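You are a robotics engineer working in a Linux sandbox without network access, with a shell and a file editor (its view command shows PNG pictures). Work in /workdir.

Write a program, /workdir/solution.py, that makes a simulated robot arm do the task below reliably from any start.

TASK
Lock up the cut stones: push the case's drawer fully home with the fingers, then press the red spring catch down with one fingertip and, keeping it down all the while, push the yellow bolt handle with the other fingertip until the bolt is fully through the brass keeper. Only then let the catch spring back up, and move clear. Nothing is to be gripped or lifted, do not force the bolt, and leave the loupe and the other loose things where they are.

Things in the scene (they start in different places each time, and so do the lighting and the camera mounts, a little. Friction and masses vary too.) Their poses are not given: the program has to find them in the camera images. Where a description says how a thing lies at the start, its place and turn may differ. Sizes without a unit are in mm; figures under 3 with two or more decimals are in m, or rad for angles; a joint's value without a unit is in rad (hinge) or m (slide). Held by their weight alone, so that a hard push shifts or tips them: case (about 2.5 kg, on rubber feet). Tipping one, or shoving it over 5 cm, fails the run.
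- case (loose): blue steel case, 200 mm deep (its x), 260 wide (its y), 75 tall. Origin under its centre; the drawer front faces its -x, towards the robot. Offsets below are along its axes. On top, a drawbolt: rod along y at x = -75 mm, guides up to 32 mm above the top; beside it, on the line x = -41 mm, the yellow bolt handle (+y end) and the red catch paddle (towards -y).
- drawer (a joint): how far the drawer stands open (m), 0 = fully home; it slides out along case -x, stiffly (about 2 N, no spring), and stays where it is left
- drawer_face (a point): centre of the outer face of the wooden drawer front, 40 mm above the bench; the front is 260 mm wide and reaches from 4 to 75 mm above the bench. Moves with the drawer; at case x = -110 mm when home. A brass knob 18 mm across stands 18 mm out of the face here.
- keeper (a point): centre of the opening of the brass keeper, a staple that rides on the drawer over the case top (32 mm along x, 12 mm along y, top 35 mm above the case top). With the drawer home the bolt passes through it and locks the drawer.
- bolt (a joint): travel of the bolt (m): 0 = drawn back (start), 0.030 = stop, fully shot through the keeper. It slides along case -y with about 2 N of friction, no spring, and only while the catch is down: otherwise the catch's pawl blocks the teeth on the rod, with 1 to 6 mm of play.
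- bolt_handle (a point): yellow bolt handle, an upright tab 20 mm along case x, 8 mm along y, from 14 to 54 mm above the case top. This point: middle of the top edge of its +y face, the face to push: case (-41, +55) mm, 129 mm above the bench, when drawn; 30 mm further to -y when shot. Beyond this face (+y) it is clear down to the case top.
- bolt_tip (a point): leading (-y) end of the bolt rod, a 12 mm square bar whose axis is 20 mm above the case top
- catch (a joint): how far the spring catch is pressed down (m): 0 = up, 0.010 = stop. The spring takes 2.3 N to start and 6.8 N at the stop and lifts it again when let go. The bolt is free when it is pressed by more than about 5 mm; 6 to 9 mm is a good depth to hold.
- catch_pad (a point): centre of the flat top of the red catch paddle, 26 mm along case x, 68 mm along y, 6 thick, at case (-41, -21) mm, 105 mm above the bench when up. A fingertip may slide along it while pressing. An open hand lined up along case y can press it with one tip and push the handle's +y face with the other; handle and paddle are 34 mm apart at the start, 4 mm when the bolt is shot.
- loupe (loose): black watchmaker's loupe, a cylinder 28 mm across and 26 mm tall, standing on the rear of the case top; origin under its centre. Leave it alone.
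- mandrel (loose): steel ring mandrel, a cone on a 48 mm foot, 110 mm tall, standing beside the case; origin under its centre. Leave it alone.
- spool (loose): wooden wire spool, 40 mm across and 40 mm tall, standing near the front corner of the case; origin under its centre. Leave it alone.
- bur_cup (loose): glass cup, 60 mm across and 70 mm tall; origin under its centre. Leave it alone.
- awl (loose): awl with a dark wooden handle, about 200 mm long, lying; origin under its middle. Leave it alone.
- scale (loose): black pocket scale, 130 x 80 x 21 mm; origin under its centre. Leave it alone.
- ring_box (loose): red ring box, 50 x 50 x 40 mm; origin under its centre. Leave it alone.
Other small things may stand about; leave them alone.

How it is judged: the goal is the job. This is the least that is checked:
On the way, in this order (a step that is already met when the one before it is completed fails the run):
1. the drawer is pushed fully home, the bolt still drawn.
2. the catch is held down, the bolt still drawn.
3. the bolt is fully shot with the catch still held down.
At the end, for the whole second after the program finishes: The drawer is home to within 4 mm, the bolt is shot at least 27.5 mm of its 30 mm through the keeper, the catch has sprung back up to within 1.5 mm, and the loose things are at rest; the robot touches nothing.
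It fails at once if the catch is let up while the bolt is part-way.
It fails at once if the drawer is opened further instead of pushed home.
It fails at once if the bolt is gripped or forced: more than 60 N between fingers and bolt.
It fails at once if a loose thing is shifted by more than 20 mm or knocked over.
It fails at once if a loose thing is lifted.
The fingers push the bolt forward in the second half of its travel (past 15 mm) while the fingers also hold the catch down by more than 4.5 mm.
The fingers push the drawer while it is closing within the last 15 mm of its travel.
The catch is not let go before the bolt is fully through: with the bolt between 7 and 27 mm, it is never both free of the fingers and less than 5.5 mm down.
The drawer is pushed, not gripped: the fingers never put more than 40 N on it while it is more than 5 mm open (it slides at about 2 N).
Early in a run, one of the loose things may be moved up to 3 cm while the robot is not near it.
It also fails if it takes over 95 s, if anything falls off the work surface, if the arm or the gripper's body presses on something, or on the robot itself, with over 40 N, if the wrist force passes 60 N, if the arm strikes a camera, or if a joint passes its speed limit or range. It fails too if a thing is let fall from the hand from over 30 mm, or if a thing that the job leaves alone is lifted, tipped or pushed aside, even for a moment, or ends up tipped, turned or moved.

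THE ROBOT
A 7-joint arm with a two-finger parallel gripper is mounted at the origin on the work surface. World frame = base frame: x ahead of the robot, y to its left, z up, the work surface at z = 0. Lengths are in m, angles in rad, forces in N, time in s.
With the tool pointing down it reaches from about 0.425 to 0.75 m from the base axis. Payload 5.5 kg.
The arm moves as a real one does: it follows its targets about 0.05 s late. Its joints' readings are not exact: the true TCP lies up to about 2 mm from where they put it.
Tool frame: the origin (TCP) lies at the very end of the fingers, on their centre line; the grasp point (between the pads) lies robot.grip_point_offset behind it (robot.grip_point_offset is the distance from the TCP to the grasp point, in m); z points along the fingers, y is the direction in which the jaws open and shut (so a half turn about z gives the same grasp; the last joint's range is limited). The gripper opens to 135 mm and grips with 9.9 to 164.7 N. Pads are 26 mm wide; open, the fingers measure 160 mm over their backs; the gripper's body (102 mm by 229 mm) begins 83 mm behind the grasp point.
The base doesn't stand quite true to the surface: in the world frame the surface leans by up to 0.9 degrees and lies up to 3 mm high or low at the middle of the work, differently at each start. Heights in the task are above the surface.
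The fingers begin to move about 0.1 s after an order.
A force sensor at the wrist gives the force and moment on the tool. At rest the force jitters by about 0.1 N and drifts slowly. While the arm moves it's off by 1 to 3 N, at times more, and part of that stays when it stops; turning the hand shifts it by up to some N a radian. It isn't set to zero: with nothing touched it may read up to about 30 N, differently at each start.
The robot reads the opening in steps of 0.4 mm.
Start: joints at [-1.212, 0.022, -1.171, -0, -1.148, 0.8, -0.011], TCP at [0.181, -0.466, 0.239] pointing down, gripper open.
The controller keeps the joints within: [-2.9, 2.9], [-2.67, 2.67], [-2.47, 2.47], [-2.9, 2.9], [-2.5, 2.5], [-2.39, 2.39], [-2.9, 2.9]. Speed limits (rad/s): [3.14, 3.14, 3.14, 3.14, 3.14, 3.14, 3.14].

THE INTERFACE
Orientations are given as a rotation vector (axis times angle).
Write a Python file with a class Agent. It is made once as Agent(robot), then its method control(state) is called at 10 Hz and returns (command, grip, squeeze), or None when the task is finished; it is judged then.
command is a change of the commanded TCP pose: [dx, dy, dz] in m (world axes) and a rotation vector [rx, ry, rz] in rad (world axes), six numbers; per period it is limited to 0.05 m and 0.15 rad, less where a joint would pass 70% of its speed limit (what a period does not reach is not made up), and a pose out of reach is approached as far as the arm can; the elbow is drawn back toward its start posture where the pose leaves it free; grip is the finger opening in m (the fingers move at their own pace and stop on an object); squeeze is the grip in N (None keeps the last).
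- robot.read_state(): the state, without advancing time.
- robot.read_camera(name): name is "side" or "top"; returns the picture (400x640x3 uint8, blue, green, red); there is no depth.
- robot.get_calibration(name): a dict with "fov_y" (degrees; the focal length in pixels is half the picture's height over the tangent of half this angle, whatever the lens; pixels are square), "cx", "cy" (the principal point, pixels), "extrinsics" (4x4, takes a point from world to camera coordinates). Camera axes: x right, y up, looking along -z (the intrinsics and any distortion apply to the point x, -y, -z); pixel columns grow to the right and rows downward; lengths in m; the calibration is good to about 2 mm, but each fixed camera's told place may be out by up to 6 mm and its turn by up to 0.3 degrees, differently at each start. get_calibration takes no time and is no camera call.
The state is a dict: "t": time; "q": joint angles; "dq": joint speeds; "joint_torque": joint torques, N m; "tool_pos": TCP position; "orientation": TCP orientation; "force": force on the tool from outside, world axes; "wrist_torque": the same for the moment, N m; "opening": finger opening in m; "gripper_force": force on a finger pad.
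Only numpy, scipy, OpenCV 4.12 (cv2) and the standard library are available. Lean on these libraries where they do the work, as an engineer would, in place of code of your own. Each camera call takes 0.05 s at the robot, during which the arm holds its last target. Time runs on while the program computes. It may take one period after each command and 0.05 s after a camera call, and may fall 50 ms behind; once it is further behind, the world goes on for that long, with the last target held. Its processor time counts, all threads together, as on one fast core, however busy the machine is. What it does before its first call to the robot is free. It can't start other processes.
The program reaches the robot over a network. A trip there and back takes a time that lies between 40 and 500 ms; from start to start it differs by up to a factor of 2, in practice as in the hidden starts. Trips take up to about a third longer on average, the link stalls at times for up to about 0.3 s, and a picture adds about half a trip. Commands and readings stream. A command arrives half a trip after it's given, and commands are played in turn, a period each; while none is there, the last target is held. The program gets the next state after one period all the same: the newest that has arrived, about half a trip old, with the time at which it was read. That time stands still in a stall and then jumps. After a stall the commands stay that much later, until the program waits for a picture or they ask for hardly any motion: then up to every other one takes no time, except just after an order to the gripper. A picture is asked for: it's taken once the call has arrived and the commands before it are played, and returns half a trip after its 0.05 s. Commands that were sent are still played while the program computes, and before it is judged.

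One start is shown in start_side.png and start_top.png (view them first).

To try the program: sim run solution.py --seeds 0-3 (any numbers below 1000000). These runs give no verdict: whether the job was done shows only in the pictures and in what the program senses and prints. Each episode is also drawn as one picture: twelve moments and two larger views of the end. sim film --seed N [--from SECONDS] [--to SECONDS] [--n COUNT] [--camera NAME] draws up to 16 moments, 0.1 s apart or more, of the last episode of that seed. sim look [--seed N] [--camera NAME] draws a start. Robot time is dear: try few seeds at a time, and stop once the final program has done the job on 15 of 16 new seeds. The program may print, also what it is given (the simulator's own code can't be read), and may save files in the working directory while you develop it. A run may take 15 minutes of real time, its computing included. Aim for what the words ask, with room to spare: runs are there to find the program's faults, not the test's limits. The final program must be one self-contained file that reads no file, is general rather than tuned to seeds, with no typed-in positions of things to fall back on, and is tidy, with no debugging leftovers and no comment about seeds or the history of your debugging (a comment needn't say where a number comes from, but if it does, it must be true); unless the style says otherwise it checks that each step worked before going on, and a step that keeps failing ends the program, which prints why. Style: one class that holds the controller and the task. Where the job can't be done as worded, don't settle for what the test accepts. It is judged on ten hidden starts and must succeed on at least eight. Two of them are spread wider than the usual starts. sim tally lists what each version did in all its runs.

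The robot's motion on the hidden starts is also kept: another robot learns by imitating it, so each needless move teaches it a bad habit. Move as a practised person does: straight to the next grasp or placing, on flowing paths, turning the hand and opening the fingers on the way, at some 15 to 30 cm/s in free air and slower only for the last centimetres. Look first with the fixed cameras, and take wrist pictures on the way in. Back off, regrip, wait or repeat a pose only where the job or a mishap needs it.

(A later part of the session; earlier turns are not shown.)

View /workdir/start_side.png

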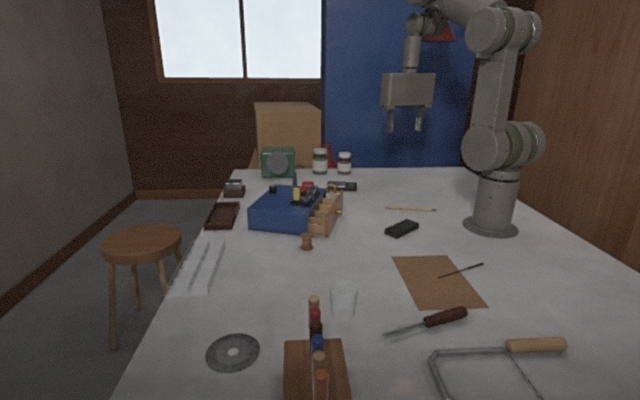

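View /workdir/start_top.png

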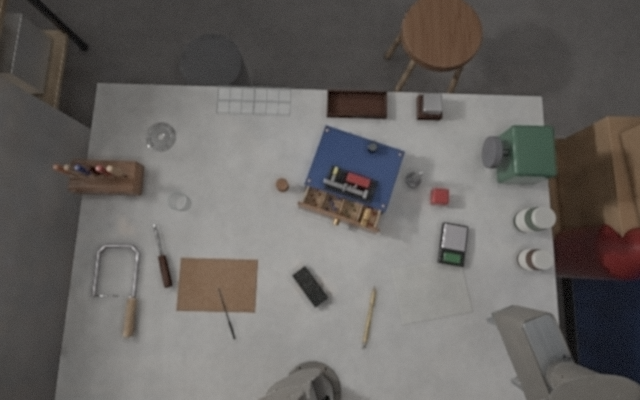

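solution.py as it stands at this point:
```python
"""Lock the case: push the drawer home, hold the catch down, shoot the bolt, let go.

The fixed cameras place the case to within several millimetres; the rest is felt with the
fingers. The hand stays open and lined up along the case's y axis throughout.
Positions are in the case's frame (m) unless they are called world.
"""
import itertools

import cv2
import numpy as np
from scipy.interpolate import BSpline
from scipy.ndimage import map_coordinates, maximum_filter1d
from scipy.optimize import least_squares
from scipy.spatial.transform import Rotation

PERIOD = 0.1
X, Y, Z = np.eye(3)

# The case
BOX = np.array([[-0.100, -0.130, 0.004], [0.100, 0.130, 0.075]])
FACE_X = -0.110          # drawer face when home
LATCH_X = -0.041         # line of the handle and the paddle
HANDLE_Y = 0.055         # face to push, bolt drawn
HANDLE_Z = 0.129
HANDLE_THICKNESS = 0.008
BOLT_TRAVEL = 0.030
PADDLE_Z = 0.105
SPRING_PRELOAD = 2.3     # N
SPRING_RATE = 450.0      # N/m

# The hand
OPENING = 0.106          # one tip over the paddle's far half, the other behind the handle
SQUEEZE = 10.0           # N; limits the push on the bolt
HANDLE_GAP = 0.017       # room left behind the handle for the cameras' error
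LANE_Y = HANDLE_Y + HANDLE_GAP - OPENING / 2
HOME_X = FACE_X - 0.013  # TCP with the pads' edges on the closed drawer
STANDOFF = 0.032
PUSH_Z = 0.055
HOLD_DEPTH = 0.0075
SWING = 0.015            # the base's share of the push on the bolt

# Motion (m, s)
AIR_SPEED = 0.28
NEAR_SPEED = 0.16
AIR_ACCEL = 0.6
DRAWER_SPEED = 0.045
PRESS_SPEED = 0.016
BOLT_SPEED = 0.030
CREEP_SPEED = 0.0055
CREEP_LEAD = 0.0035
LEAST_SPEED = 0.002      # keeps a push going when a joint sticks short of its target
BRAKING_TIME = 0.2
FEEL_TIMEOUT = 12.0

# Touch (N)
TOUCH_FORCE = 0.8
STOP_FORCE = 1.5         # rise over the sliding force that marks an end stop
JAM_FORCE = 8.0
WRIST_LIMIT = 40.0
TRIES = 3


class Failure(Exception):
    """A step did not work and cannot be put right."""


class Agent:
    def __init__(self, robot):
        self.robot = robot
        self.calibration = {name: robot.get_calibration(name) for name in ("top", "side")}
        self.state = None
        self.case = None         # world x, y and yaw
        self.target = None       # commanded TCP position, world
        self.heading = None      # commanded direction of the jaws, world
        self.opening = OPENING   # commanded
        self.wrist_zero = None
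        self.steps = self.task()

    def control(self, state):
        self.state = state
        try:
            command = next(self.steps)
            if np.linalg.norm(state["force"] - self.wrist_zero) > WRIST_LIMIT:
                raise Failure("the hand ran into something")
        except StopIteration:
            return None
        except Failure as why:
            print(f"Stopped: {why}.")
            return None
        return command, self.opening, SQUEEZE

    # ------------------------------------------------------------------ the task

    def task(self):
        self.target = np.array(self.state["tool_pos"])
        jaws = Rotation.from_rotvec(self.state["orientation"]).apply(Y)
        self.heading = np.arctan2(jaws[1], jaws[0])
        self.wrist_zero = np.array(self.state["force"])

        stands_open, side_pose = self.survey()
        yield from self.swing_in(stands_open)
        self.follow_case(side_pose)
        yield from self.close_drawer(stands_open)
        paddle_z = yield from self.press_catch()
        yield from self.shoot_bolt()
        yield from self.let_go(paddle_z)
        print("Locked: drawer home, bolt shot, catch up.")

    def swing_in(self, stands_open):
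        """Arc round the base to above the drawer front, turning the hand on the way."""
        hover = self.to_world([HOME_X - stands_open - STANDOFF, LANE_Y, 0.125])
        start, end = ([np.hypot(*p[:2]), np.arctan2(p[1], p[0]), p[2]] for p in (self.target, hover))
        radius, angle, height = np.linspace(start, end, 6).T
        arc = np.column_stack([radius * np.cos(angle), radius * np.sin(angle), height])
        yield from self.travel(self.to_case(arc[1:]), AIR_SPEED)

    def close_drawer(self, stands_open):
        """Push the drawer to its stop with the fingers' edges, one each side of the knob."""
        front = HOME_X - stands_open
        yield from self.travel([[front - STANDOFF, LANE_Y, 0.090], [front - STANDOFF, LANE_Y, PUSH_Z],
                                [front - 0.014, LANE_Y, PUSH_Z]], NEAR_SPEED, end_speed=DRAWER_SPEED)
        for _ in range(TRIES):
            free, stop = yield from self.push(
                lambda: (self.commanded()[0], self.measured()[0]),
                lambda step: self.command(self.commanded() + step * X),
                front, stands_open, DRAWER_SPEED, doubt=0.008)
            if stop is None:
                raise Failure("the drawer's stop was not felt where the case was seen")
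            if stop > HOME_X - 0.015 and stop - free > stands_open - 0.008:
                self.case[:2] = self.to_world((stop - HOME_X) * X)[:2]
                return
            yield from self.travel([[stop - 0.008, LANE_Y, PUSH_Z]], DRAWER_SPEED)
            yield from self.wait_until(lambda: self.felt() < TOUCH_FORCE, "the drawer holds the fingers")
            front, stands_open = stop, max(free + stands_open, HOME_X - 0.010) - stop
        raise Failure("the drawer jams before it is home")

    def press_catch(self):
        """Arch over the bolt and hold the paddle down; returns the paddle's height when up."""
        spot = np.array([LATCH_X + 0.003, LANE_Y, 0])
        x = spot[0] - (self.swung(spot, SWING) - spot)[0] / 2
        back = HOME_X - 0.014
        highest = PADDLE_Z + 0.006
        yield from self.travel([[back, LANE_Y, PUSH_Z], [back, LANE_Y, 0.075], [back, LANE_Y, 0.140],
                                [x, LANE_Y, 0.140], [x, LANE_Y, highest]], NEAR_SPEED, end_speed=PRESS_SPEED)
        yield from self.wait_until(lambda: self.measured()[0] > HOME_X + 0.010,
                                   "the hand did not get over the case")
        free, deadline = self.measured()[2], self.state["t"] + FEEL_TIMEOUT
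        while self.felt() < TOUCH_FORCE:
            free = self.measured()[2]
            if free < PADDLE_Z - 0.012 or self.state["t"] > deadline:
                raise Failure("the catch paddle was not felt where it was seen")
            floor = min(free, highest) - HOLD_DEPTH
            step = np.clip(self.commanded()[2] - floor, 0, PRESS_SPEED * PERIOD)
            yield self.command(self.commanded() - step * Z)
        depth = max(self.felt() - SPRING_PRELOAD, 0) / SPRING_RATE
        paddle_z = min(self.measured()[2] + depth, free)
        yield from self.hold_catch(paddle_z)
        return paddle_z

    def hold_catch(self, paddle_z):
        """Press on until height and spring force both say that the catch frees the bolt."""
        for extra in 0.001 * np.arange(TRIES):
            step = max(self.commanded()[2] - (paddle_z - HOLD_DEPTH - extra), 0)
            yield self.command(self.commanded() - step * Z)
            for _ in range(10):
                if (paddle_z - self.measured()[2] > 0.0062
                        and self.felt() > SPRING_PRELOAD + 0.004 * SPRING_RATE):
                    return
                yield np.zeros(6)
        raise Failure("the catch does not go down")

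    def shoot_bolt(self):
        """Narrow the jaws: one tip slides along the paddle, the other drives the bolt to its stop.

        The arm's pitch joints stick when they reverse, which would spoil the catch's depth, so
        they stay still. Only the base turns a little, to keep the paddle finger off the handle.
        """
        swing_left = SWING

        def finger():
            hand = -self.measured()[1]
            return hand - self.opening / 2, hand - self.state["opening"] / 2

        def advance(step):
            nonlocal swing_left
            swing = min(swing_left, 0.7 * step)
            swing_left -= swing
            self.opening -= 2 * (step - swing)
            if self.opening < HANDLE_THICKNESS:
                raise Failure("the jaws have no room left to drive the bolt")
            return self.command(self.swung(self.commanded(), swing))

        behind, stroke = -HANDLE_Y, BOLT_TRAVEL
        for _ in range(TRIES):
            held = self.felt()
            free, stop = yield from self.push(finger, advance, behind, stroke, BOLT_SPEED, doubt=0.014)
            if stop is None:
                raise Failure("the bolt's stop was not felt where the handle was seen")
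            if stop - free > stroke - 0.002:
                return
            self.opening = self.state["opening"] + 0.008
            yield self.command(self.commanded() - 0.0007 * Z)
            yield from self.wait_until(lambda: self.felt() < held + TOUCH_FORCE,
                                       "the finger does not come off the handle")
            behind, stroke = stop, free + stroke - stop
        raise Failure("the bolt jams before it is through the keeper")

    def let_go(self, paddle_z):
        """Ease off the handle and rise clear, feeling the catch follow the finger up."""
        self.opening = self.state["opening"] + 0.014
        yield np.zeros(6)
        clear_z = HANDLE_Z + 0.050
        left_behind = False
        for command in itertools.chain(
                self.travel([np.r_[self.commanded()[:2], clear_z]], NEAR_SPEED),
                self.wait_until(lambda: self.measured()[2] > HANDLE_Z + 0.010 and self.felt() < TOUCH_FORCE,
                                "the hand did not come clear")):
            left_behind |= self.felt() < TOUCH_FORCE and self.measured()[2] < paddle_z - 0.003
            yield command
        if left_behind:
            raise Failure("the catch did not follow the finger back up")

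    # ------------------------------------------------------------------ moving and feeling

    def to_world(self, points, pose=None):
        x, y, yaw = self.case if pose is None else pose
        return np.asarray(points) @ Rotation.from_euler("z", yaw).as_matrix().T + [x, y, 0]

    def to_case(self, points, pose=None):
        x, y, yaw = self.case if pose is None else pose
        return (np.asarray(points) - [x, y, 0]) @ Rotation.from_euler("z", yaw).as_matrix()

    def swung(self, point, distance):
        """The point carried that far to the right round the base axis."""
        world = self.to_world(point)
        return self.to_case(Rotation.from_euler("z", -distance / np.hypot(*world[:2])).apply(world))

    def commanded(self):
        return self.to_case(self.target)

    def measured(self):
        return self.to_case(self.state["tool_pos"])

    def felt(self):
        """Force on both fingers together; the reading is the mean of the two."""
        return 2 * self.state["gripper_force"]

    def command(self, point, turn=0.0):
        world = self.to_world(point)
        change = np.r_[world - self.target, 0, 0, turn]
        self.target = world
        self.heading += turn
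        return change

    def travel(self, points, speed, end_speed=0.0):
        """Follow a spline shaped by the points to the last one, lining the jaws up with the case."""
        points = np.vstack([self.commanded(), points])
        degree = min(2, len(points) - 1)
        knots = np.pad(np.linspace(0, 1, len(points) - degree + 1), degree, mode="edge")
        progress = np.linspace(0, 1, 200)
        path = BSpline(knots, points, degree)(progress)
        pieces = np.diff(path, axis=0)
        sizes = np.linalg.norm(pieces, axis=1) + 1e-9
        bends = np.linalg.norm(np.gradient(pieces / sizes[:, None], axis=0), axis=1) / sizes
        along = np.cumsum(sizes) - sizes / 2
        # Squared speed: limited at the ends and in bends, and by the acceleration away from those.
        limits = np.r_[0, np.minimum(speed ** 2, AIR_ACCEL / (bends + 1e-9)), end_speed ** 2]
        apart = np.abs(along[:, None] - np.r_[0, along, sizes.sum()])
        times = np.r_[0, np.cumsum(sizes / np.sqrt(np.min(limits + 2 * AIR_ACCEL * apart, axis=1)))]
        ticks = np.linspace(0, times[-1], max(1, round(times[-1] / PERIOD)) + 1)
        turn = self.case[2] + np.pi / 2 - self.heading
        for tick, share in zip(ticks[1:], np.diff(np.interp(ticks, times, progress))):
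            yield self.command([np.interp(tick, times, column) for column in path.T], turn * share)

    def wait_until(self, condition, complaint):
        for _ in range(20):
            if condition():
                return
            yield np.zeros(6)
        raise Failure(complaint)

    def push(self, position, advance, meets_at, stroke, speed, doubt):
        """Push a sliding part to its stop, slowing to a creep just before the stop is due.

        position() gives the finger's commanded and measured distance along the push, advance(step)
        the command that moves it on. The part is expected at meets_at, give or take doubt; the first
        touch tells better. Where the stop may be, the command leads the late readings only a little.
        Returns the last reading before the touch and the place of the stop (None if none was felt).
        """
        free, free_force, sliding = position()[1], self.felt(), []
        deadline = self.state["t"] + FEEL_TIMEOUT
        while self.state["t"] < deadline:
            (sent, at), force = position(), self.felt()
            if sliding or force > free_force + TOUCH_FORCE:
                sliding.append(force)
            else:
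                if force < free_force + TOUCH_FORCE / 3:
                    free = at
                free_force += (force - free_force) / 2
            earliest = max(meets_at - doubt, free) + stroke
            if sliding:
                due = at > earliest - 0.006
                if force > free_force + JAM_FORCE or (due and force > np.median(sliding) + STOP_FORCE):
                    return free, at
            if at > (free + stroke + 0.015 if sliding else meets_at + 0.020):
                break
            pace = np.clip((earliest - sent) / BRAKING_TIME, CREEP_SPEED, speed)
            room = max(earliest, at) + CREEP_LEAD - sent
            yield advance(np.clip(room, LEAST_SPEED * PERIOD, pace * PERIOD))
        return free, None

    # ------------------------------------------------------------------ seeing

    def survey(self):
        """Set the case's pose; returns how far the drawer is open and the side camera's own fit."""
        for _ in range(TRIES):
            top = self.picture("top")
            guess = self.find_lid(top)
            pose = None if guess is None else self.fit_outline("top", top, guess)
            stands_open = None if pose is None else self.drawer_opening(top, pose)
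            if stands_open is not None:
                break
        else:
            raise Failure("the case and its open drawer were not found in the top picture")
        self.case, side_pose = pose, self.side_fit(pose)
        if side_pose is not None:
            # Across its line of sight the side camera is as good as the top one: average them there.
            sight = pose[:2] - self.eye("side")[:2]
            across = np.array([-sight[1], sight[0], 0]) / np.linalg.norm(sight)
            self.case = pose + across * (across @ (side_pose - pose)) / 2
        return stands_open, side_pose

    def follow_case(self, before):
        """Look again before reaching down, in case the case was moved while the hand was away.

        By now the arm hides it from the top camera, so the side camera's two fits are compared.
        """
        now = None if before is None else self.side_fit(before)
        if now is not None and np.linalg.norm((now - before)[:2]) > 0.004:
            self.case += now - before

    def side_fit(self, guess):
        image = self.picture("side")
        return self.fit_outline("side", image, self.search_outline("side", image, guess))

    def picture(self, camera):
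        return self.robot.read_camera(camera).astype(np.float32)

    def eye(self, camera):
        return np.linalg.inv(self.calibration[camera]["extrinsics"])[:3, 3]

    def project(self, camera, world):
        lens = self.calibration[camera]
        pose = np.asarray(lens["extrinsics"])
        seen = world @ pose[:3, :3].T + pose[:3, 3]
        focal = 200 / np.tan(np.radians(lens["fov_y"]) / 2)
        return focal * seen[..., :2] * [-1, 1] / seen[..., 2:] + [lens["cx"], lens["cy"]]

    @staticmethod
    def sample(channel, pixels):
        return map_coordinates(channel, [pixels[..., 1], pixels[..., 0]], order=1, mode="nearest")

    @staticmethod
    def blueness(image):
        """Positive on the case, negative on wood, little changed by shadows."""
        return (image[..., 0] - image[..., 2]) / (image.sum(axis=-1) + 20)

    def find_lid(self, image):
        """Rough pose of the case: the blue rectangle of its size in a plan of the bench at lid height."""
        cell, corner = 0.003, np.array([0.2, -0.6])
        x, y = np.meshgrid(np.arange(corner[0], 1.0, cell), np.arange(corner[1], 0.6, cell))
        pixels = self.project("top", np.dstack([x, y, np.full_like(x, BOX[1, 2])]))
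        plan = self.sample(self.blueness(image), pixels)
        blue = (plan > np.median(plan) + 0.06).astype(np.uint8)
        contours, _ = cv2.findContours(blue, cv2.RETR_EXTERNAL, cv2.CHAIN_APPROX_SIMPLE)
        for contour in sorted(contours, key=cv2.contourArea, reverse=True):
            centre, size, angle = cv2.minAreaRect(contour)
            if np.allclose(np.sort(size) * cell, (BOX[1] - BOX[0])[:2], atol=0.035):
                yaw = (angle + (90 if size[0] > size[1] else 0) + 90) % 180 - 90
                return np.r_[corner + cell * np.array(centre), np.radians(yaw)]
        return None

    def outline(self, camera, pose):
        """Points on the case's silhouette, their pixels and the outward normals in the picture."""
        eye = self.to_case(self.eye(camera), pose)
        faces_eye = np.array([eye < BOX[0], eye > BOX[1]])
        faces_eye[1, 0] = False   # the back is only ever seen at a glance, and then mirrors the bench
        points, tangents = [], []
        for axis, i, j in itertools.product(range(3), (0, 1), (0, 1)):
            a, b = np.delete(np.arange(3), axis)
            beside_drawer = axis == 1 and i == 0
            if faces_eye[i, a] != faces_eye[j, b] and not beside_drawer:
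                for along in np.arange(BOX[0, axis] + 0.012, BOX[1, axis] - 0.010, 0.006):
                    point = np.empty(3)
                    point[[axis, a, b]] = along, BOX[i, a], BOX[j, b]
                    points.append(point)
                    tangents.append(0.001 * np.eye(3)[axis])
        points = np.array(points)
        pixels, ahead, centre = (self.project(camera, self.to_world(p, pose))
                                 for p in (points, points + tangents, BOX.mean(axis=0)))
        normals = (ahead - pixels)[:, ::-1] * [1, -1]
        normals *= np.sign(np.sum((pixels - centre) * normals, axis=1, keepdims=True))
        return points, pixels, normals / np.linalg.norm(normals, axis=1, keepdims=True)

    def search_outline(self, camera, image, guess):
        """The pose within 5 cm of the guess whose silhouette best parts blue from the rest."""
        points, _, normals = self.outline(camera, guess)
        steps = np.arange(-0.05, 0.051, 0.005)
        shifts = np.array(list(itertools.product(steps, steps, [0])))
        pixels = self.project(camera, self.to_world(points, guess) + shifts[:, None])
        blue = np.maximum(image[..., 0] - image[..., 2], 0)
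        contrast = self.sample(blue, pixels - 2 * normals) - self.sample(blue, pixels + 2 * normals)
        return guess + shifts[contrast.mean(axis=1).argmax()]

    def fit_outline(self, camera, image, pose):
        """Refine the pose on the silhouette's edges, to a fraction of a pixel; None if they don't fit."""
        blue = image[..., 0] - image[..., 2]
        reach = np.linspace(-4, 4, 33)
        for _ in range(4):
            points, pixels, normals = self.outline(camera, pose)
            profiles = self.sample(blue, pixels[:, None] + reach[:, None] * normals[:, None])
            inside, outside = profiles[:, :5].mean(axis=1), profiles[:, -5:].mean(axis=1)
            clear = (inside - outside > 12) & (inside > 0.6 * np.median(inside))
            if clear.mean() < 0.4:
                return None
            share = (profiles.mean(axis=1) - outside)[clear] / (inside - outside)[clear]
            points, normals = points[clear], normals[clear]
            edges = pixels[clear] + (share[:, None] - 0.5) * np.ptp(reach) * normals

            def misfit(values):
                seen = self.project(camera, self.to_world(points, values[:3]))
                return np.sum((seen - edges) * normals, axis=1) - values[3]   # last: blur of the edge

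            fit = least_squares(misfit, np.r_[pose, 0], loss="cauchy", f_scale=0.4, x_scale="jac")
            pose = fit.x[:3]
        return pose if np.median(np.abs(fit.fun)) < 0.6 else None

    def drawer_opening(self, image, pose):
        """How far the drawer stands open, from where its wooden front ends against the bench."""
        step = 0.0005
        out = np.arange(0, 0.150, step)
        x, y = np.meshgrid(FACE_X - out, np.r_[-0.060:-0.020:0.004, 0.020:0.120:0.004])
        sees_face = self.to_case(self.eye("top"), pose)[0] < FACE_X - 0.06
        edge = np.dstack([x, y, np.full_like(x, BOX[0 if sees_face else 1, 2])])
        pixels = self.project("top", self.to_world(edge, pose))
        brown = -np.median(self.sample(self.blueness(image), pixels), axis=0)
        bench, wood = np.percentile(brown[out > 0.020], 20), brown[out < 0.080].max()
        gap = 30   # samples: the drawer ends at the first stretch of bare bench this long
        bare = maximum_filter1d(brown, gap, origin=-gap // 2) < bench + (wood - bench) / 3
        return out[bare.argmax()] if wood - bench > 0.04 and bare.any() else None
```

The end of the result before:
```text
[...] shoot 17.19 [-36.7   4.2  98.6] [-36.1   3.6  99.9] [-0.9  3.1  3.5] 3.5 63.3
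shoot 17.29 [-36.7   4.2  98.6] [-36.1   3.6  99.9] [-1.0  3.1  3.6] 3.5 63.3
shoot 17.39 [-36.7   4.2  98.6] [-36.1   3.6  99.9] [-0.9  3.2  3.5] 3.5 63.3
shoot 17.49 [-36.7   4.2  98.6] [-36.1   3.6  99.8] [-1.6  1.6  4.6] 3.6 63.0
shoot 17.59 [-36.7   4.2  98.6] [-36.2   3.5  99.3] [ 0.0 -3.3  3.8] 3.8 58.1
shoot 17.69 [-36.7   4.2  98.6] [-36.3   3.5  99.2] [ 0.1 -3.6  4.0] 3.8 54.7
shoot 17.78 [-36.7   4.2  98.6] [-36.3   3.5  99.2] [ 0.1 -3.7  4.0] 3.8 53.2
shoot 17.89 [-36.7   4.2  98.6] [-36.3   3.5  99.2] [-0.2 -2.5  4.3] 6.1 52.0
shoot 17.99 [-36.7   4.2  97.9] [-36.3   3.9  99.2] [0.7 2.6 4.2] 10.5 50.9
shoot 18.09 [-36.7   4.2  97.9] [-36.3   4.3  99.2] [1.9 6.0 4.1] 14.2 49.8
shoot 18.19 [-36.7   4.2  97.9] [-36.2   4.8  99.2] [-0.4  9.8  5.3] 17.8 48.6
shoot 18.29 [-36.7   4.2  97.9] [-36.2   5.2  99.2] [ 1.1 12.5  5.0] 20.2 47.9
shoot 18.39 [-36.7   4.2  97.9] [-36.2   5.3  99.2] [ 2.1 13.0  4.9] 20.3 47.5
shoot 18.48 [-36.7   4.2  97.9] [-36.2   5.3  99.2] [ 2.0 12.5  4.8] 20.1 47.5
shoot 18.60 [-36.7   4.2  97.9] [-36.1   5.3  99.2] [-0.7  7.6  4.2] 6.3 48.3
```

```bash
cd /workdir; python3 - <<'E'
s=open('solution.py').read()
def rep(a,b):
    global s
    assert s.count(a)==1,a
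    s=s.replace(a,b)
def between(a,b,new):
    global s
    i=s.index(a);j=s.index(b,i) if b else len(s);s=s[:i]+new+s[j:]
between('''        for _ in range(TRIES):
            free, stop = yield from self.push(
''','        raise Failure("the drawer jams','''
        def finger():
            return self.commanded()[0], self.measured()[0]

        def advance(step):
            return self.command(self.commanded() + step * X)

        free, stop = yield from self.push(finger, advance, front, stands_open, DRAWER_SPEED, doubt=0.008)
        home = max(free + stands_open, HOME_X - 0.008)
        for tries_left in reversed(range(TRIES)):
            if stop > home - 0.008:
                self.case[:2] = self.to_world((stop - HOME_X) * X)[:2]
                return
            yield from self.travel([[stop - 0.008, LANE_Y, PUSH_Z]], DRAWER_SPEED)
            yield from self.wait_until(lambda: self.felt() < TOUCH_FORCE, "the drawer holds the fingers")
            if tries_left:
                _, stop = yield from self.push(finger, advance, home, 0, RETRY_SPEED, doubt=0.008)
''')
between("        behind, stroke = -HANDLE_Y",'        raise Failure("the bolt jams','''        free, stop = yield from self.push(finger, advance, -HANDLE_Y, BOLT_TRAVEL, BOLT_SPEED, doubt=0.014)
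        shot = free + BOLT_TRAVEL
        for tries_left in reversed(range(TRIES)):
            if stop > shot - 0.002:
                return
            eased = self.opening = self.state["opening"] + 0.008
            yield self.command(self.commanded() - 0.0007 * Z)
            yield from self.wait_until(lambda: self.state["opening"] > eased - 0.002,
                                       "the finger does not come off the handle")
            if tries_left:
                _, stop = yield from self.push(finger, advance, shot, 0, RETRY_SPEED, doubt=0.002)
''')
rep("(free + stroke + 0.015 if sliding else meets_at + 0.020)","meets_at + doubt + 0.010 + (stroke if sliding else 0)")
rep("        return free, None\n",'        raise Failure("no end stop was felt where the pictures put it")\n')
rep(" and the place of the stop (None if none was felt)."," and the place where the part stopped.")
rep("CREEP_SPEED = 0.0055\n","RETRY_SPEED = 0.012\nCREEP_SPEED = 0.0055\n")
open('solution.py','w').write(s)
E
(cat solution.py hook.py; cat <<'E'
EPI=0
_B=Agent
class Agent(_B):
    def hold_catch(s,z):
        yield s.command(np.r_[s.commanded()[:2],z-.0036])
        for i in range(8): yield np.zeros(6)
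    def survey(s):
        o,sp=super().survey();return o,sp
HOLD_DEPTH=0.0034
E
) > dev.py; sim run dev.py --seeds 22; cat solution.py | sed -n 1,300p
```

```text
seed 22: ran (21.68 s)
  peaks (forces smoothed over 0.04 s; joint_speed as a share of its limit): {'wrist_N': 14.73, 'joint_speed': 0.2}
  printed:
    side-guess [-1.7  9.2 -0.3]
    case [630.6 -36.6 -11.8] open 39.0
    side-guess [0.6 0.3 0.3]
    push t=8.6 free-exp -5.6 stop-exp 0.9 travel-exp 6.5
    paddle 103.6
    push t=14.8 free-exp -6.7 stop-exp -23.0 travel-exp -16.4
    push t=18.9 free-exp -1.0 stop-exp 2.3 travel-exp 3.3
    Locked: drawer home, bolt shot, catch up.
    depth 2.9..4.5 opening 47.9 Fx 13.2 Fy 13.4 Fz 7.6 felt 20.4
seed 22 drawn, picture: /workdir/pics/film_24_22.png
1 run
"""Lock the case: push the drawer home, hold the catch down, shoot the bolt, let go.

The fixed cameras place the case to within several millimetres; the rest is felt with the
fingers. The hand stays open and lined up along the case's y axis throughout.
Positions are in the case's frame (m) unless they are called world.
"""
import itertools

import cv2
import numpy as np
from scipy.interpolate import BSpline
from scipy.ndimage import map_coordinates, maximum_filter1d
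from scipy.optimize import least_squares
from scipy.spatial.transform import Rotation

PERIOD = 0.1
X, Y, Z = np.eye(3)

# The case
BOX = np.array([[-0.100, -0.130, 0.004], [0.100, 0.130, 0.075]])
FACE_X = -0.110          # drawer face when home
LATCH_X = -0.041         # line of the handle and the paddle
HANDLE_Y = 0.055         # face to push, bolt drawn
HANDLE_Z = 0.129
HANDLE_THICKNESS = 0.008
BOLT_TRAVEL = 0.030
PADDLE_Z = 0.105
SPRING_PRELOAD = 2.3     # N
SPRING_RATE = 450.0      # N/m

# The hand
OPENING = 0.106          # one tip over the paddle's far half, the other behind the handle
SQUEEZE = 10.0           # N; limits the push on the bolt
HANDLE_GAP = 0.017       # room left behind the handle for the cameras' error
LANE_Y = HANDLE_Y + HANDLE_GAP - OPENING / 2
HOME_X = FACE_X - 0.013  # TCP with the pads' edges on the closed drawer
STANDOFF = 0.032
PUSH_Z = 0.055
HOLD_DEPTH = 0.0075
SWING = 0.015            # the base's share of the push on the bolt

# Motion (m, s)
AIR_SPEED = 0.28
NEAR_SPEED = 0.16
AIR_ACCEL = 0.6
DRAWER_SPEED = 0.045
PRESS_SPEED = 0.016
BOLT_SPEED = 0.030
RETRY_SPEED = 0.012
CREEP_SPEED = 0.0055
CREEP_LEAD = 0.0035
LEAST_SPEED = 0.002      # keeps a push going when a joint sticks short of its target
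BRAKING_TIME = 0.2
FEEL_TIMEOUT = 12.0

# Touch (N)
TOUCH_FORCE = 0.8
STOP_FORCE = 1.5         # rise over the sliding force that marks an end stop
JAM_FORCE = 8.0
WRIST_LIMIT = 40.0
TRIES = 3


class Failure(Exception):
    """A step did not work and cannot be put right."""


class Agent:
    def __init__(self, robot):
        self.robot = robot
        self.calibration = {name: robot.get_calibration(name) for name in ("top", "side")}
        self.state = None
        self.case = None         # world x, y and yaw
        self.target = None       # commanded TCP position, world
        self.heading = None      # commanded direction of the jaws, world
        self.opening = OPENING   # commanded
        self.wrist_zero = None
        self.steps = self.task()

    def control(self, state):
        self.state = state
        try:
            command = next(self.steps)
            if np.linalg.norm(state["force"] - self.wrist_zero) > WRIST_LIMIT:
                raise Failure("the hand ran into something")
        except StopIteration:
            return None
        except Failure as why:
            print(f"Stopped: {why}.")
            return None
        return command, self.opening, SQUEEZE

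    # ------------------------------------------------------------------ the task

    def task(self):
        self.target = np.array(self.state["tool_pos"])
        jaws = Rotation.from_rotvec(self.state["orientation"]).apply(Y)
        self.heading = np.arctan2(jaws[1], jaws[0])
        self.wrist_zero = np.array(self.state["force"])

        stands_open, side_pose = self.survey()
        yield from self.swing_in(stands_open)
        self.follow_case(side_pose)
        yield from self.close_drawer(stands_open)
        paddle_z = yield from self.press_catch()
        yield from self.shoot_bolt()
        yield from self.let_go(paddle_z)
        print("Locked: drawer home, bolt shot, catch up.")

    def swing_in(self, stands_open):
        """Arc round the base to above the drawer front, turning the hand on the way."""
        hover = self.to_world([HOME_X - stands_open - STANDOFF, LANE_Y, 0.125])
        start, end = ([np.hypot(*p[:2]), np.arctan2(p[1], p[0]), p[2]] for p in (self.target, hover))
        radius, angle, height = np.linspace(start, end, 6).T
        arc = np.column_stack([radius * np.cos(angle), radius * np.sin(angle), height])
        yield from self.travel(self.to_case(arc[1:]), AIR_SPEED)

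    def close_drawer(self, stands_open):
        """Push the drawer to its stop with the fingers' edges, one each side of the knob."""
        front = HOME_X - stands_open
        yield from self.travel([[front - STANDOFF, LANE_Y, 0.090], [front - STANDOFF, LANE_Y, PUSH_Z],
                                [front - 0.014, LANE_Y, PUSH_Z]], NEAR_SPEED, end_speed=DRAWER_SPEED)

        def finger():
            return self.commanded()[0], self.measured()[0]

        def advance(step):
            return self.command(self.commanded() + step * X)

        free, stop = yield from self.push(finger, advance, front, stands_open, DRAWER_SPEED, doubt=0.008)
        home = max(free + stands_open, HOME_X - 0.008)
        for tries_left in reversed(range(TRIES)):
            if stop > home - 0.008:
                self.case[:2] = self.to_world((stop - HOME_X) * X)[:2]
                return
            yield from self.travel([[stop - 0.008, LANE_Y, PUSH_Z]], DRAWER_SPEED)
            yield from self.wait_until(lambda: self.felt() < TOUCH_FORCE, "the drawer holds the fingers")
            if tries_left:
                _, stop = yield from self.push(finger, advance, home, 0, RETRY_SPEED, doubt=0.008)
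        raise Failure("the drawer jams before it is home")

    def press_catch(self):
        """Arch over the bolt and hold the paddle down; returns the paddle's height when up."""
        spot = np.array([LATCH_X + 0.003, LANE_Y, 0])
        x = spot[0] - (self.swung(spot, SWING) - spot)[0] / 2
        back = HOME_X - 0.014
        highest = PADDLE_Z + 0.006
        yield from self.travel([[back, LANE_Y, PUSH_Z], [back, LANE_Y, 0.075], [back, LANE_Y, 0.140],
                                [x, LANE_Y, 0.140], [x, LANE_Y, highest]], NEAR_SPEED, end_speed=PRESS_SPEED)
        yield from self.wait_until(lambda: self.measured()[0] > HOME_X + 0.010,
                                   "the hand did not get over the case")
        free, deadline = self.measured()[2], self.state["t"] + FEEL_TIMEOUT
        while self.felt() < TOUCH_FORCE:
            free = self.measured()[2]
            if free < PADDLE_Z - 0.012 or self.state["t"] > deadline:
                raise Failure("the catch paddle was not felt where it was seen")
            floor = min(free, highest) - HOLD_DEPTH
            step = np.clip(self.commanded()[2] - floor, 0, PRESS_SPEED * PERIOD)
            yield self.command(self.commanded() - step * Z)
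        depth = max(self.felt() - SPRING_PRELOAD, 0) / SPRING_RATE
        paddle_z = min(self.measured()[2] + depth, free)
        yield from self.hold_catch(paddle_z)
        return paddle_z

    def hold_catch(self, paddle_z):
        """Press on until height and spring force both say that the catch frees the bolt."""
        for extra in 0.001 * np.arange(TRIES):
            step = max(self.commanded()[2] - (paddle_z - HOLD_DEPTH - extra), 0)
            yield self.command(self.commanded() - step * Z)
            for _ in range(10):
                if (paddle_z - self.measured()[2] > 0.0062
                        and self.felt() > SPRING_PRELOAD + 0.004 * SPRING_RATE):
                    return
                yield np.zeros(6)
        raise Failure("the catch does not go down")

    def shoot_bolt(self):
        """Narrow the jaws: one tip slides along the paddle, the other drives the bolt to its stop.

        The arm's pitch joints stick when they reverse, which would spoil the catch's depth, so
        they stay still. Only the base turns a little, to keep the paddle finger off the handle.
        """
        swing_left = SWING

        def finger():
            hand = -self.measured()[1]
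            return hand - self.opening / 2, hand - self.state["opening"] / 2

        def advance(step):
            nonlocal swing_left
            swing = min(swing_left, 0.7 * step)
            swing_left -= swing
            self.opening -= 2 * (step - swing)
            if self.opening < HANDLE_THICKNESS:
                raise Failure("the jaws have no room left to drive the bolt")
            return self.command(self.swung(self.commanded(), swing))

        free, stop = yield from self.push(finger, advance, -HANDLE_Y, BOLT_TRAVEL, BOLT_SPEED, doubt=0.014)
        shot = free + BOLT_TRAVEL
        for tries_left in reversed(range(TRIES)):
            if stop > shot - 0.002:
                return
            eased = self.opening = self.state["opening"] + 0.008
            yield self.command(self.commanded() - 0.0007 * Z)
            yield from self.wait_until(lambda: self.state["opening"] > eased - 0.002,
                                       "the finger does not come off the handle")
            if tries_left:
                _, stop = yield from self.push(finger, advance, shot, 0, RETRY_SPEED, doubt=0.002)
        raise Failure("the bolt jams before it is through the keeper")

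    def let_go(self, paddle_z):
        """Ease off the handle and rise clear, feeling the catch follow the finger up."""
        self.opening = self.state["opening"] + 0.014
        yield np.zeros(6)
        clear_z = HANDLE_Z + 0.050
        left_behind = False
        for command in itertools.chain(
                self.travel([np.r_[self.commanded()[:2], clear_z]], NEAR_SPEED),
                self.wait_until(lambda: self.measured()[2] > HANDLE_Z + 0.010 and self.felt() < TOUCH_FORCE,
                                "the hand did not come clear")):
            left_behind |= self.felt() < TOUCH_FORCE and self.measured()[2] < paddle_z - 0.003
            yield command
        if left_behind:
            raise Failure("the catch did not follow the finger back up")

    # ------------------------------------------------------------------ moving and feeling

    def to_world(self, points, pose=None):
        x, y, yaw = self.case if pose is None else pose
        return np.asarray(points) @ Rotation.from_euler("z", yaw).as_matrix().T + [x, y, 0]

    def to_case(self, points, pose=None):
        x, y, yaw = self.case if pose is None else pose
        return (np.asarray(points) - [x, y, 0]) @ Rotation.from_euler("z", yaw).as_matrix()

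    def swung(self, point, distance):
        """The point carried that far to the right round the base axis."""
        world = self.to_world(point)
        return self.to_case(Rotation.from_euler("z", -distance / np.hypot(*world[:2])).apply(world))

    def commanded(self):
        return self.to_case(self.target)

    def measured(self):
        return self.to_case(self.state["tool_pos"])

    def felt(self):
        """Force on both fingers together; the reading is the mean of the two."""
        return 2 * self.state["gripper_force"]

    def command(self, point, turn=0.0):
        world = self.to_world(point)
        change = np.r_[world - self.target, 0, 0, turn]
        self.target = world
        self.heading += turn
        return change

    def travel(self, points, speed, end_speed=0.0):
        """Follow a spline shaped by the points to the last one, lining the jaws up with the case."""
        points = np.vstack([self.commanded(), points])
        degree = min(2, len(points) - 1)
        knots = np.pad(np.linspace(0, 1, len(points) - degree + 1), degree, mode="edge")
        progress = np.linspace(0, 1, 200)
        path = BSpline(knots, points, degree)(progress)
        pieces = np.diff(path, axis=0)
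        sizes = np.linalg.norm(pieces, axis=1) + 1e-9
        bends = np.linalg.norm(np.gradient(pieces / sizes[:, None], axis=0), axis=1) / sizes
        along = np.cumsum(sizes) - sizes / 2
        # Squared speed: limited at the ends and in bends, and by the acceleration away from those.
        limits = np.r_[0, np.minimum(speed ** 2, AIR_ACCEL / (bends + 1e-9)), end_speed ** 2]
        apart = np.abs(along[:, None] - np.r_[0, along, sizes.sum()])
        times = np.r_[0, np.cumsum(sizes / np.sqrt(np.min(limits + 2 * AIR_ACCEL * apart, axis=1)))]
        ticks = np.linspace(0, times[-1], max(1, round(times[-1] / PERIOD)) + 1)
        turn = self.case[2] + np.pi / 2 - self.heading
        for tick, share in zip(ticks[1:], np.diff(np.interp(ticks, times, progress))):
            yield self.command([np.interp(tick, times, column) for column in path.T], turn * share)

    def wait_until(self, condition, complaint):
        for _ in range(20):
            if condition():
                return
            yield np.zeros(6)
        raise Failure(complaint)

    def push(self, position, advance, meets_at, stroke, speed, doubt):
        """Push a sliding part to its stop, slowing to a creep just before the stop is due.

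        position() gives the finger's commanded and measured distance along the push, advance(step)
        the command that moves it on. The part is expected at meets_at, give or take doubt; the first
        touch tells better. Where the stop may be, the command leads the late readings only a little.
        Returns the last reading before the touch and the place where the part stopped.
        """
        free, free_force, sliding = position()[1], self.felt(), []
        deadline = self.state["t"] + FEEL_TIMEOUT
        while self.state["t"] < deadline:
            (sent, at), force = position(), self.felt()
            if sliding or force > free_force + TOUCH_FORCE:
                sliding.append(force)
            else:
                if force < free_force + TOUCH_FORCE / 3:
```

```bash
cd /workdir; sim run solution.py --seeds 100-107
```

```text
seed 100: ran (16.6 s)
  peaks (forces smoothed over 0.04 s; joint_speed as a share of its limit): {'wrist_N': 13.23, 'joint_speed': 0.18}
  printed:
    Locked: drawer home, bolt shot, catch up.
seed 101: ran (16.12 s)
  peaks (forces smoothed over 0.04 s; joint_speed as a share of its limit): {'wrist_N': 16.33, 'joint_speed': 0.18}
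  printed:
    Locked: drawer home, bolt shot, catch up.
seed 102: ran (17.23 s)
  peaks (forces smoothed over 0.04 s; joint_speed as a share of its limit): {'wrist_N': 12.98, 'joint_speed': 0.17}
  printed:
    Locked: drawer home, bolt shot, catch up.
seed 103: ran (14.41 s)
  peaks (forces smoothed over 0.04 s; joint_speed as a share of its limit): {'wrist_N': 15.05, 'joint_speed': 0.24}
  printed:
    Locked: drawer home, bolt shot, catch up.
seed 104: ran (16.63 s)
  peaks (forces smoothed over 0.04 s; joint_speed as a share of its limit): {'wrist_N': 17.23, 'joint_speed': 0.21}
  printed:
    Locked: drawer home, bolt shot, catch up.
seed 105: ran (16.48 s)
  peaks (forces smoothed over 0.04 s; joint_speed as a share of its limit): {'wrist_N': 15.33, 'joint_speed': 0.22}
  printed:
    Locked: drawer home, bolt shot, catch up.
seed 106: ran (14.94 s)
  peaks (forces smoothed over 0.04 s; joint_speed as a share of its limit): {'wrist_N': 15.41, 'joint_speed': 0.21}
  printed:
    Locked: drawer home, bolt shot, catch up.
seed 107: ran (14.77 s)
  peaks (forces smoothed over 0.04 s; joint_speed as a share of its limit): {'wrist_N': 16.56, 'joint_speed': 0.19}
  printed:
    Locked: drawer home, bolt shot, catch up.
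seed 100 drawn, picture: /workdir/pics/film_32_100.png
seed 101 drawn, picture: /workdir/pics/film_32_101.png
seed 102 drawn, picture: /workdir/pics/film_32_102.png
seed 103 drawn, picture: /workdir/pics/film_32_103.png
seed 104 drawn, picture: /workdir/pics/film_32_104.png
seed 105 drawn, picture: /workdir/pics/film_32_105.png
seed 106 drawn, picture: /workdir/pics/film_32_106.png
seed 107 drawn, picture: /workdir/pics/film_32_107.png
8 run
```

```bash
cd /workdir; sim run solution.py --seeds 108-115 | grep -v drawn; sim tally; python3 - <<'E'
import cv2,glob,numpy as np
o=[]
for s in range(100,116):
    im=cv2.imread(glob.glob('pics/film_*_%d.png'%s)[0])
    a=cv2.resize(im[75:175,90:210],(216,180),interpolation=cv2.INTER_CUBIC);b=im[825:1025,780:1020]
    t=np.hstack([cv2.resize(a,(216,300))[:, :0],cv2.resize(b,(432,360),interpolation=cv2.INTER_CUBIC)[:300]]) if 0 else cv2.resize(b,(444,370),interpolation=cv2.INTER_CUBIC)
    cv2.putText(t,str(s),(5,25),0,.8,(0,255,255),2);o.append(t)
cv2.imwrite('z.png',np.vstack([np.hstack(o[i:i+4]) for i in range(0,16,4)]))
E
sim film --seed 103 --from 3 --to 13.5 --n 16 --camera side
```

View /workdir/z.png

```text
seed 108: ran (14.75 s)
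  peaks (forces smoothed over 0.04 s; joint_speed as a share of its limit): {'wrist_N': 15.81, 'joint_speed': 0.2}
  printed:
    Locked: drawer home, bolt shot, catch up.
seed 109: ran (14.99 s)
  peaks (forces smoothed over 0.04 s; joint_speed as a share of its limit): {'wrist_N': 15.3, 'joint_speed': 0.18}
  printed:
    Locked: drawer home, bolt shot, catch up.
seed 110: ran (17.27 s)
  peaks (forces smoothed over 0.04 s; joint_speed as a share of its limit): {'wrist_N': 16.29, 'joint_speed': 0.2}
  printed:
    Locked: drawer home, bolt shot, catch up.
seed 111: ran (13.29 s)
  peaks (forces smoothed over 0.04 s; joint_speed as a share of its limit): {'wrist_N': 16.8, 'joint_speed': 0.22}
  printed:
    Locked: drawer home, bolt shot, catch up.
seed 112: ran (15.46 s)
  peaks (forces smoothed over 0.04 s; joint_speed as a share of its limit): {'wrist_N': 14.19, 'joint_speed': 0.18}
  printed:
    Locked: drawer home, bolt shot, catch up.
seed 113: ran (14.13 s)
  peaks (forces smoothed over 0.04 s; joint_speed as a share of its limit): {'wrist_N': 15.66, 'joint_speed': 0.21}
  printed:
    Locked: drawer home, bolt shot, catch up.
seed 114: ran (15.02 s)
  peaks (forces smoothed over 0.04 s; joint_speed as a share of its limit): {'wrist_N': 16.86, 'joint_speed': 0.29}
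  printed:
    Locked: drawer home, bolt shot, catch up.
seed 115: ran (14.54 s)
  peaks (forces smoothed over 0.04 s; joint_speed as a share of its limit): {'wrist_N': 16.81, 'joint_speed': 0.19}
  printed:
    Locked: drawer home, bolt shot, catch up.
8 run
version 1, grab.py: 12 runs, on seeds 0-11; peak wrist force 0 N, highest fall 0 mm, largest shift of a thing to be left alone 0 mm
version 2, exp.py: 1 runs, on seeds 6; peak wrist force 33 N, highest fall 0 mm, largest shift of a thing to be left alone 2 mm
version 3, dev.py: 1 runs, on seeds 11; peak wrist force 37 N, highest fall 0 mm, largest shift of a thing to be left alone 44 mm
version 4, dev.py: 1 runs, on seeds 11; peak wrist force 16 N, highest fall 0 mm, largest shift of a thing to be left alone 0 mm
version 5, dev.py: 4 runs, on seeds 0-3; peak wrist force 17 N, highest fall 0 mm, largest shift of a thing to be left alone 1 mm
version 6, dev.py: 1 runs, on seeds 20; peak wrist force 14 N, highest fall 0 mm, largest shift of a thing to be left alone 0 mm
version 7, dev.py: 1 runs, on seeds 21; peak wrist force 17 N, highest fall 0 mm, largest shift of a thing to be left alone 0 mm
version 8, dev.py: 1 runs, on seeds 20; peak wrist force 16 N, highest fall 0 mm, largest shift of a thing to be left alone 0 mm
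version 9, dev.py: 1 runs, on seeds 22; peak wrist force 15 N, highest fall 0 mm, largest shift of a thing to be left alone 0 mm
version 10, dev.py: 1 runs, on seeds 22; peak wrist force 15 N, highest fall 0 mm, largest shift of a thing to be left alone 0 mm
version 11, solution.py as it stands: 16 runs, on seeds 100-115; peak wrist force 17 N, highest fall 0 mm, largest shift of a thing to be left alone 3 mm
picture: /workdir/pics/part_0_103.png
```

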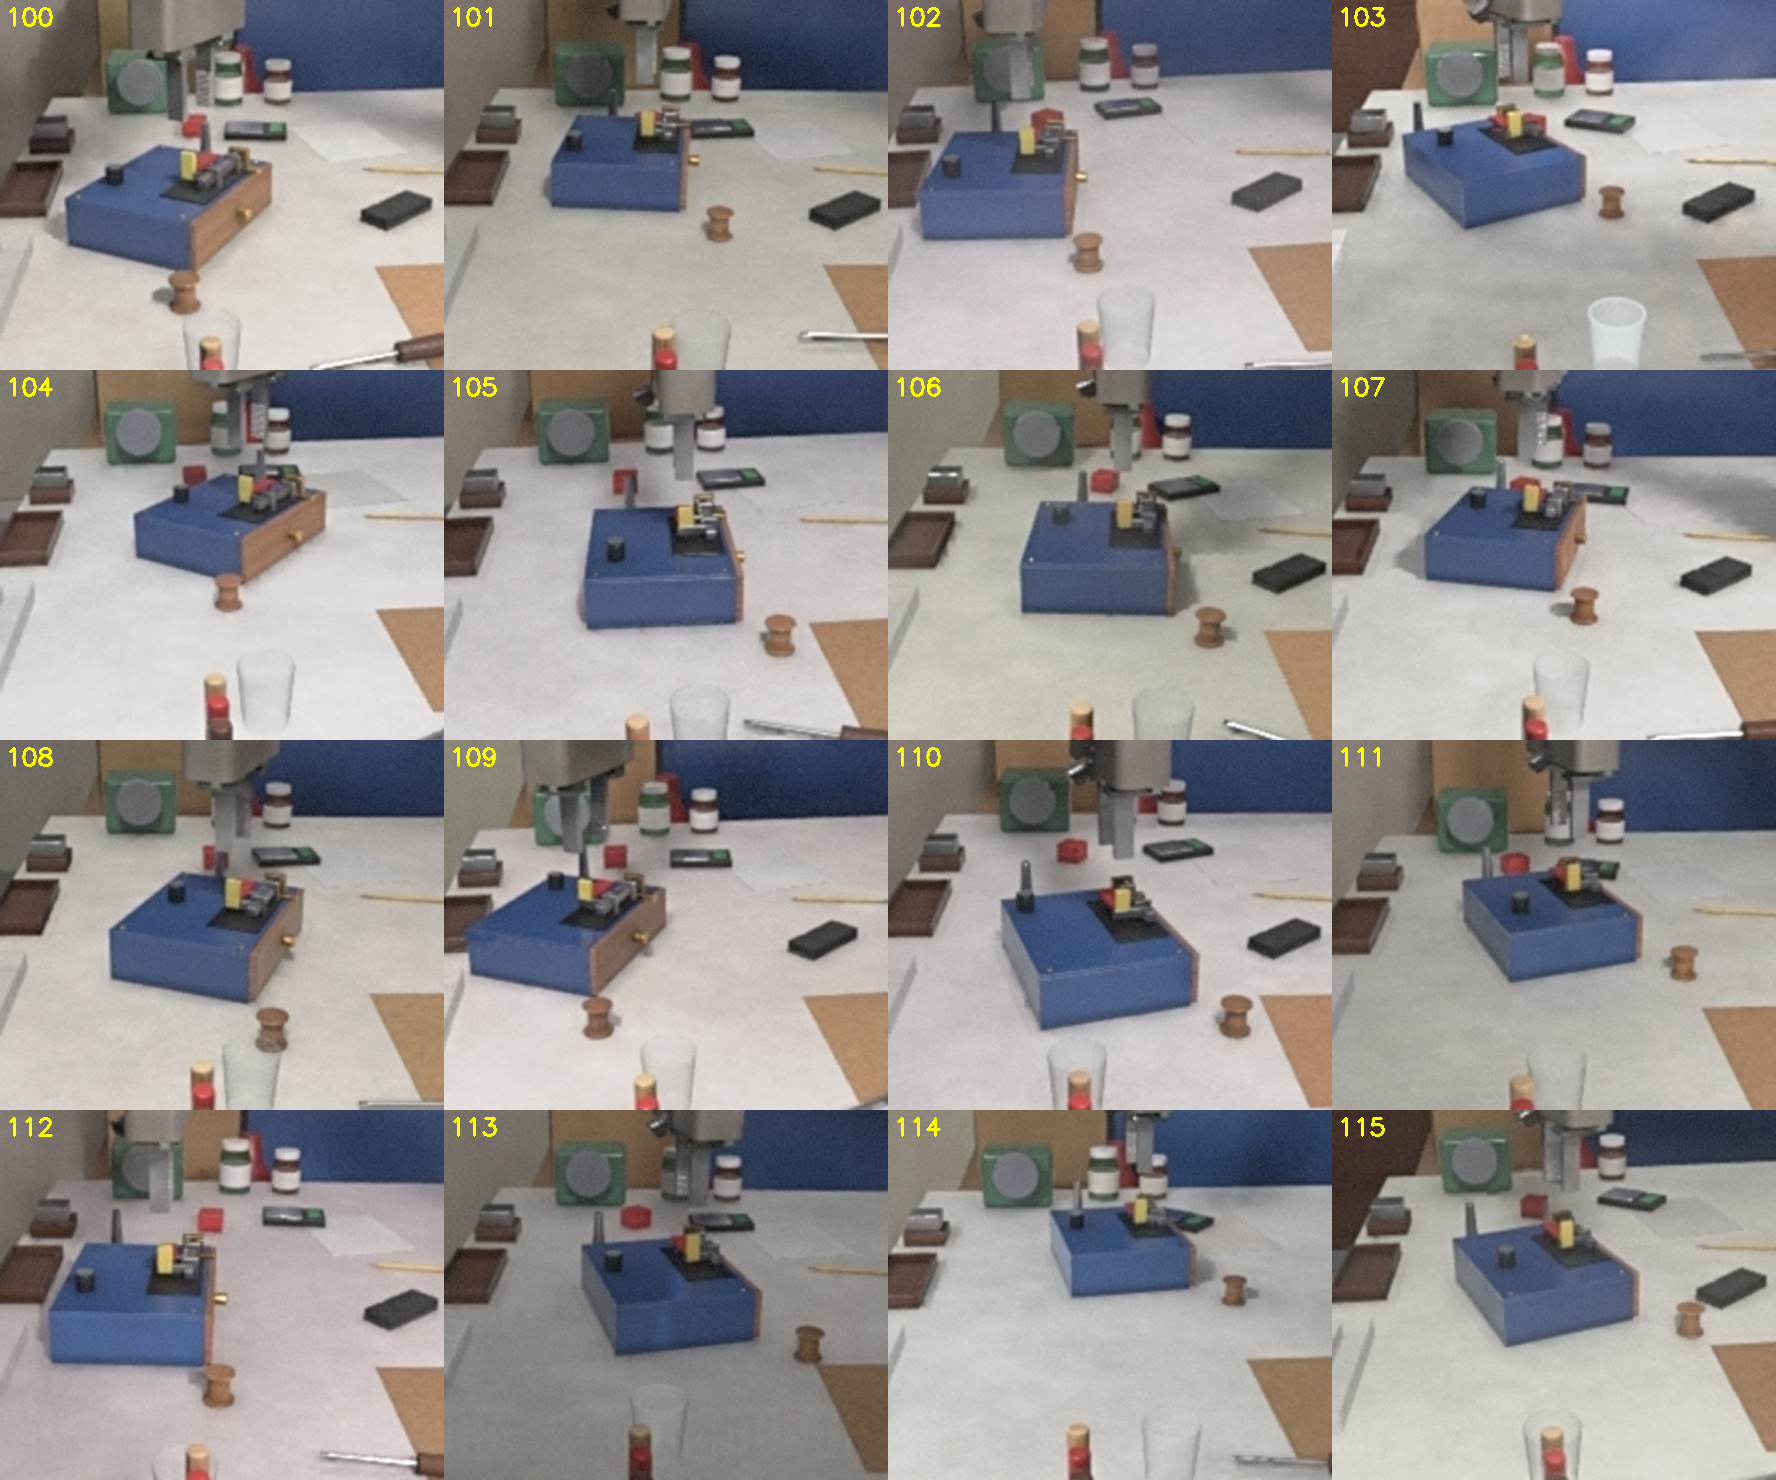

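```bash
cd /workdir; python3 - <<'E'
import cv2,glob,numpy as np
for s in range(100,116):
    im=cv2.imread(glob.glob('pics/film_*_%d.png'%s)[0]).astype('f4');r=[]
    for k in range(12):
        t=im[k//4*225:k//4*225+225,k%4*300:k%4*300+300][100:160,90:175];b=np.clip(((t[...,0]-t[...,2])/(t.sum(-1)+20)-.03)/.07,0,1)
        if k==0:
            rows=np.where(b.sum(1)>8)[0];rr=slice(rows[-1]-9,rows[-1]-3);c=np.where(b[rr].mean(0)>.5)[0][0]
        r.append(-b[rr,max(c-5,0):c+5].sum(1).mean())
    print(s,np.round((np.array(r)-r[0])*-5.5,1))
E
```

View /workdir/pics/part_0_103.png

```text
100 [-0.  -0.   0.   0.   0.  -1.   0.8  1.1 -0.1 -0.1 -1.4 -1.4]
101 [-0.   0.   0.1 -0.   0.2  0.1  0.   0.2  0.2 -0.   0.   0. ]
102 [-0.  -0.   0.  -0.  -0.3  0.   3.6  3.8  3.8  3.7  1.9  1.9]
103 [-0.  -0.1 -0.1 -0.1 -0.7  0.5  1.7  1.8  1.9  1.8  2.1  2. ]
104 [-0.  -0.  -0.1 -0.1 -0.1 -0.   0.6  0.6  0.7  0.7  0.7  0.7]
105 [-0.  -0.  -0.1 -0.  -0.1 -0.  -0.   0.1  0.  -0.   0.1  0. ]
106 [-0.  -0.  -0.1 -0.1 -0.  -0.  -0.   0.1  0.1  0.1  0.1  0.1]
107 [-0.  -0.  -0.1 -0.  -0.1 -0.1 -0.1 -0.2 -0.2 -0.2 -0.2 -0.2]
108 [-0.   0.  -0.  -0.  -0.1  0.1  0.2  0.2  0.1  0.2 -0.2 -0.2]
109 [-0.   0.  -0.1  0.1 -0.1 -0.1  0.2 -0.  -0.1 -0.1 -0.2 -0.2]
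110 [-0.  -0.  -0.  -0.1 -0.   0.1 -0.  -0.  -0.  -0.  -0.1 -0.2]
111 [-0.  -0.1 -0.1 -0.1 -0.   1.3  2.4  2.3  2.3  2.4  2.2  2.3]
112 [-0.  -0.   0.   0.  -0.1 -0.1 -0.  -0.1 -0.1  0.   0.1  0.1]
113 [-0.  -0.  -0.1 -0.1  0.9  0.3  0.8  0.9  1.4  1.4  1.2  1.1]
114 [-0.  -0.   0.1  0.   0.   1.2  2.8  2.5  2.8  2.8  2.6  2.6]
115 [-0.  -0.  -0.1 -0.1 -0.   0.7 -0.2  0.7  0.8 -0.1  0.8  0.7]
```

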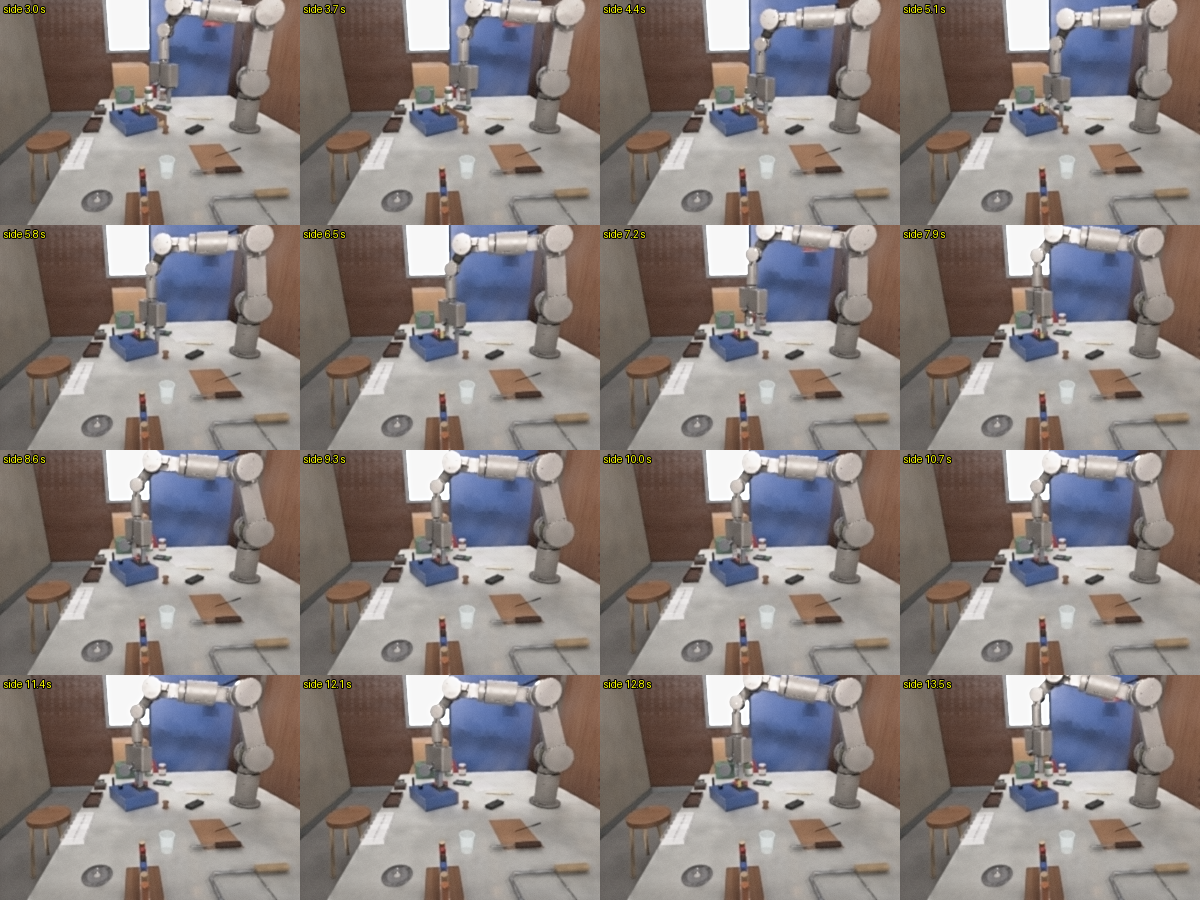

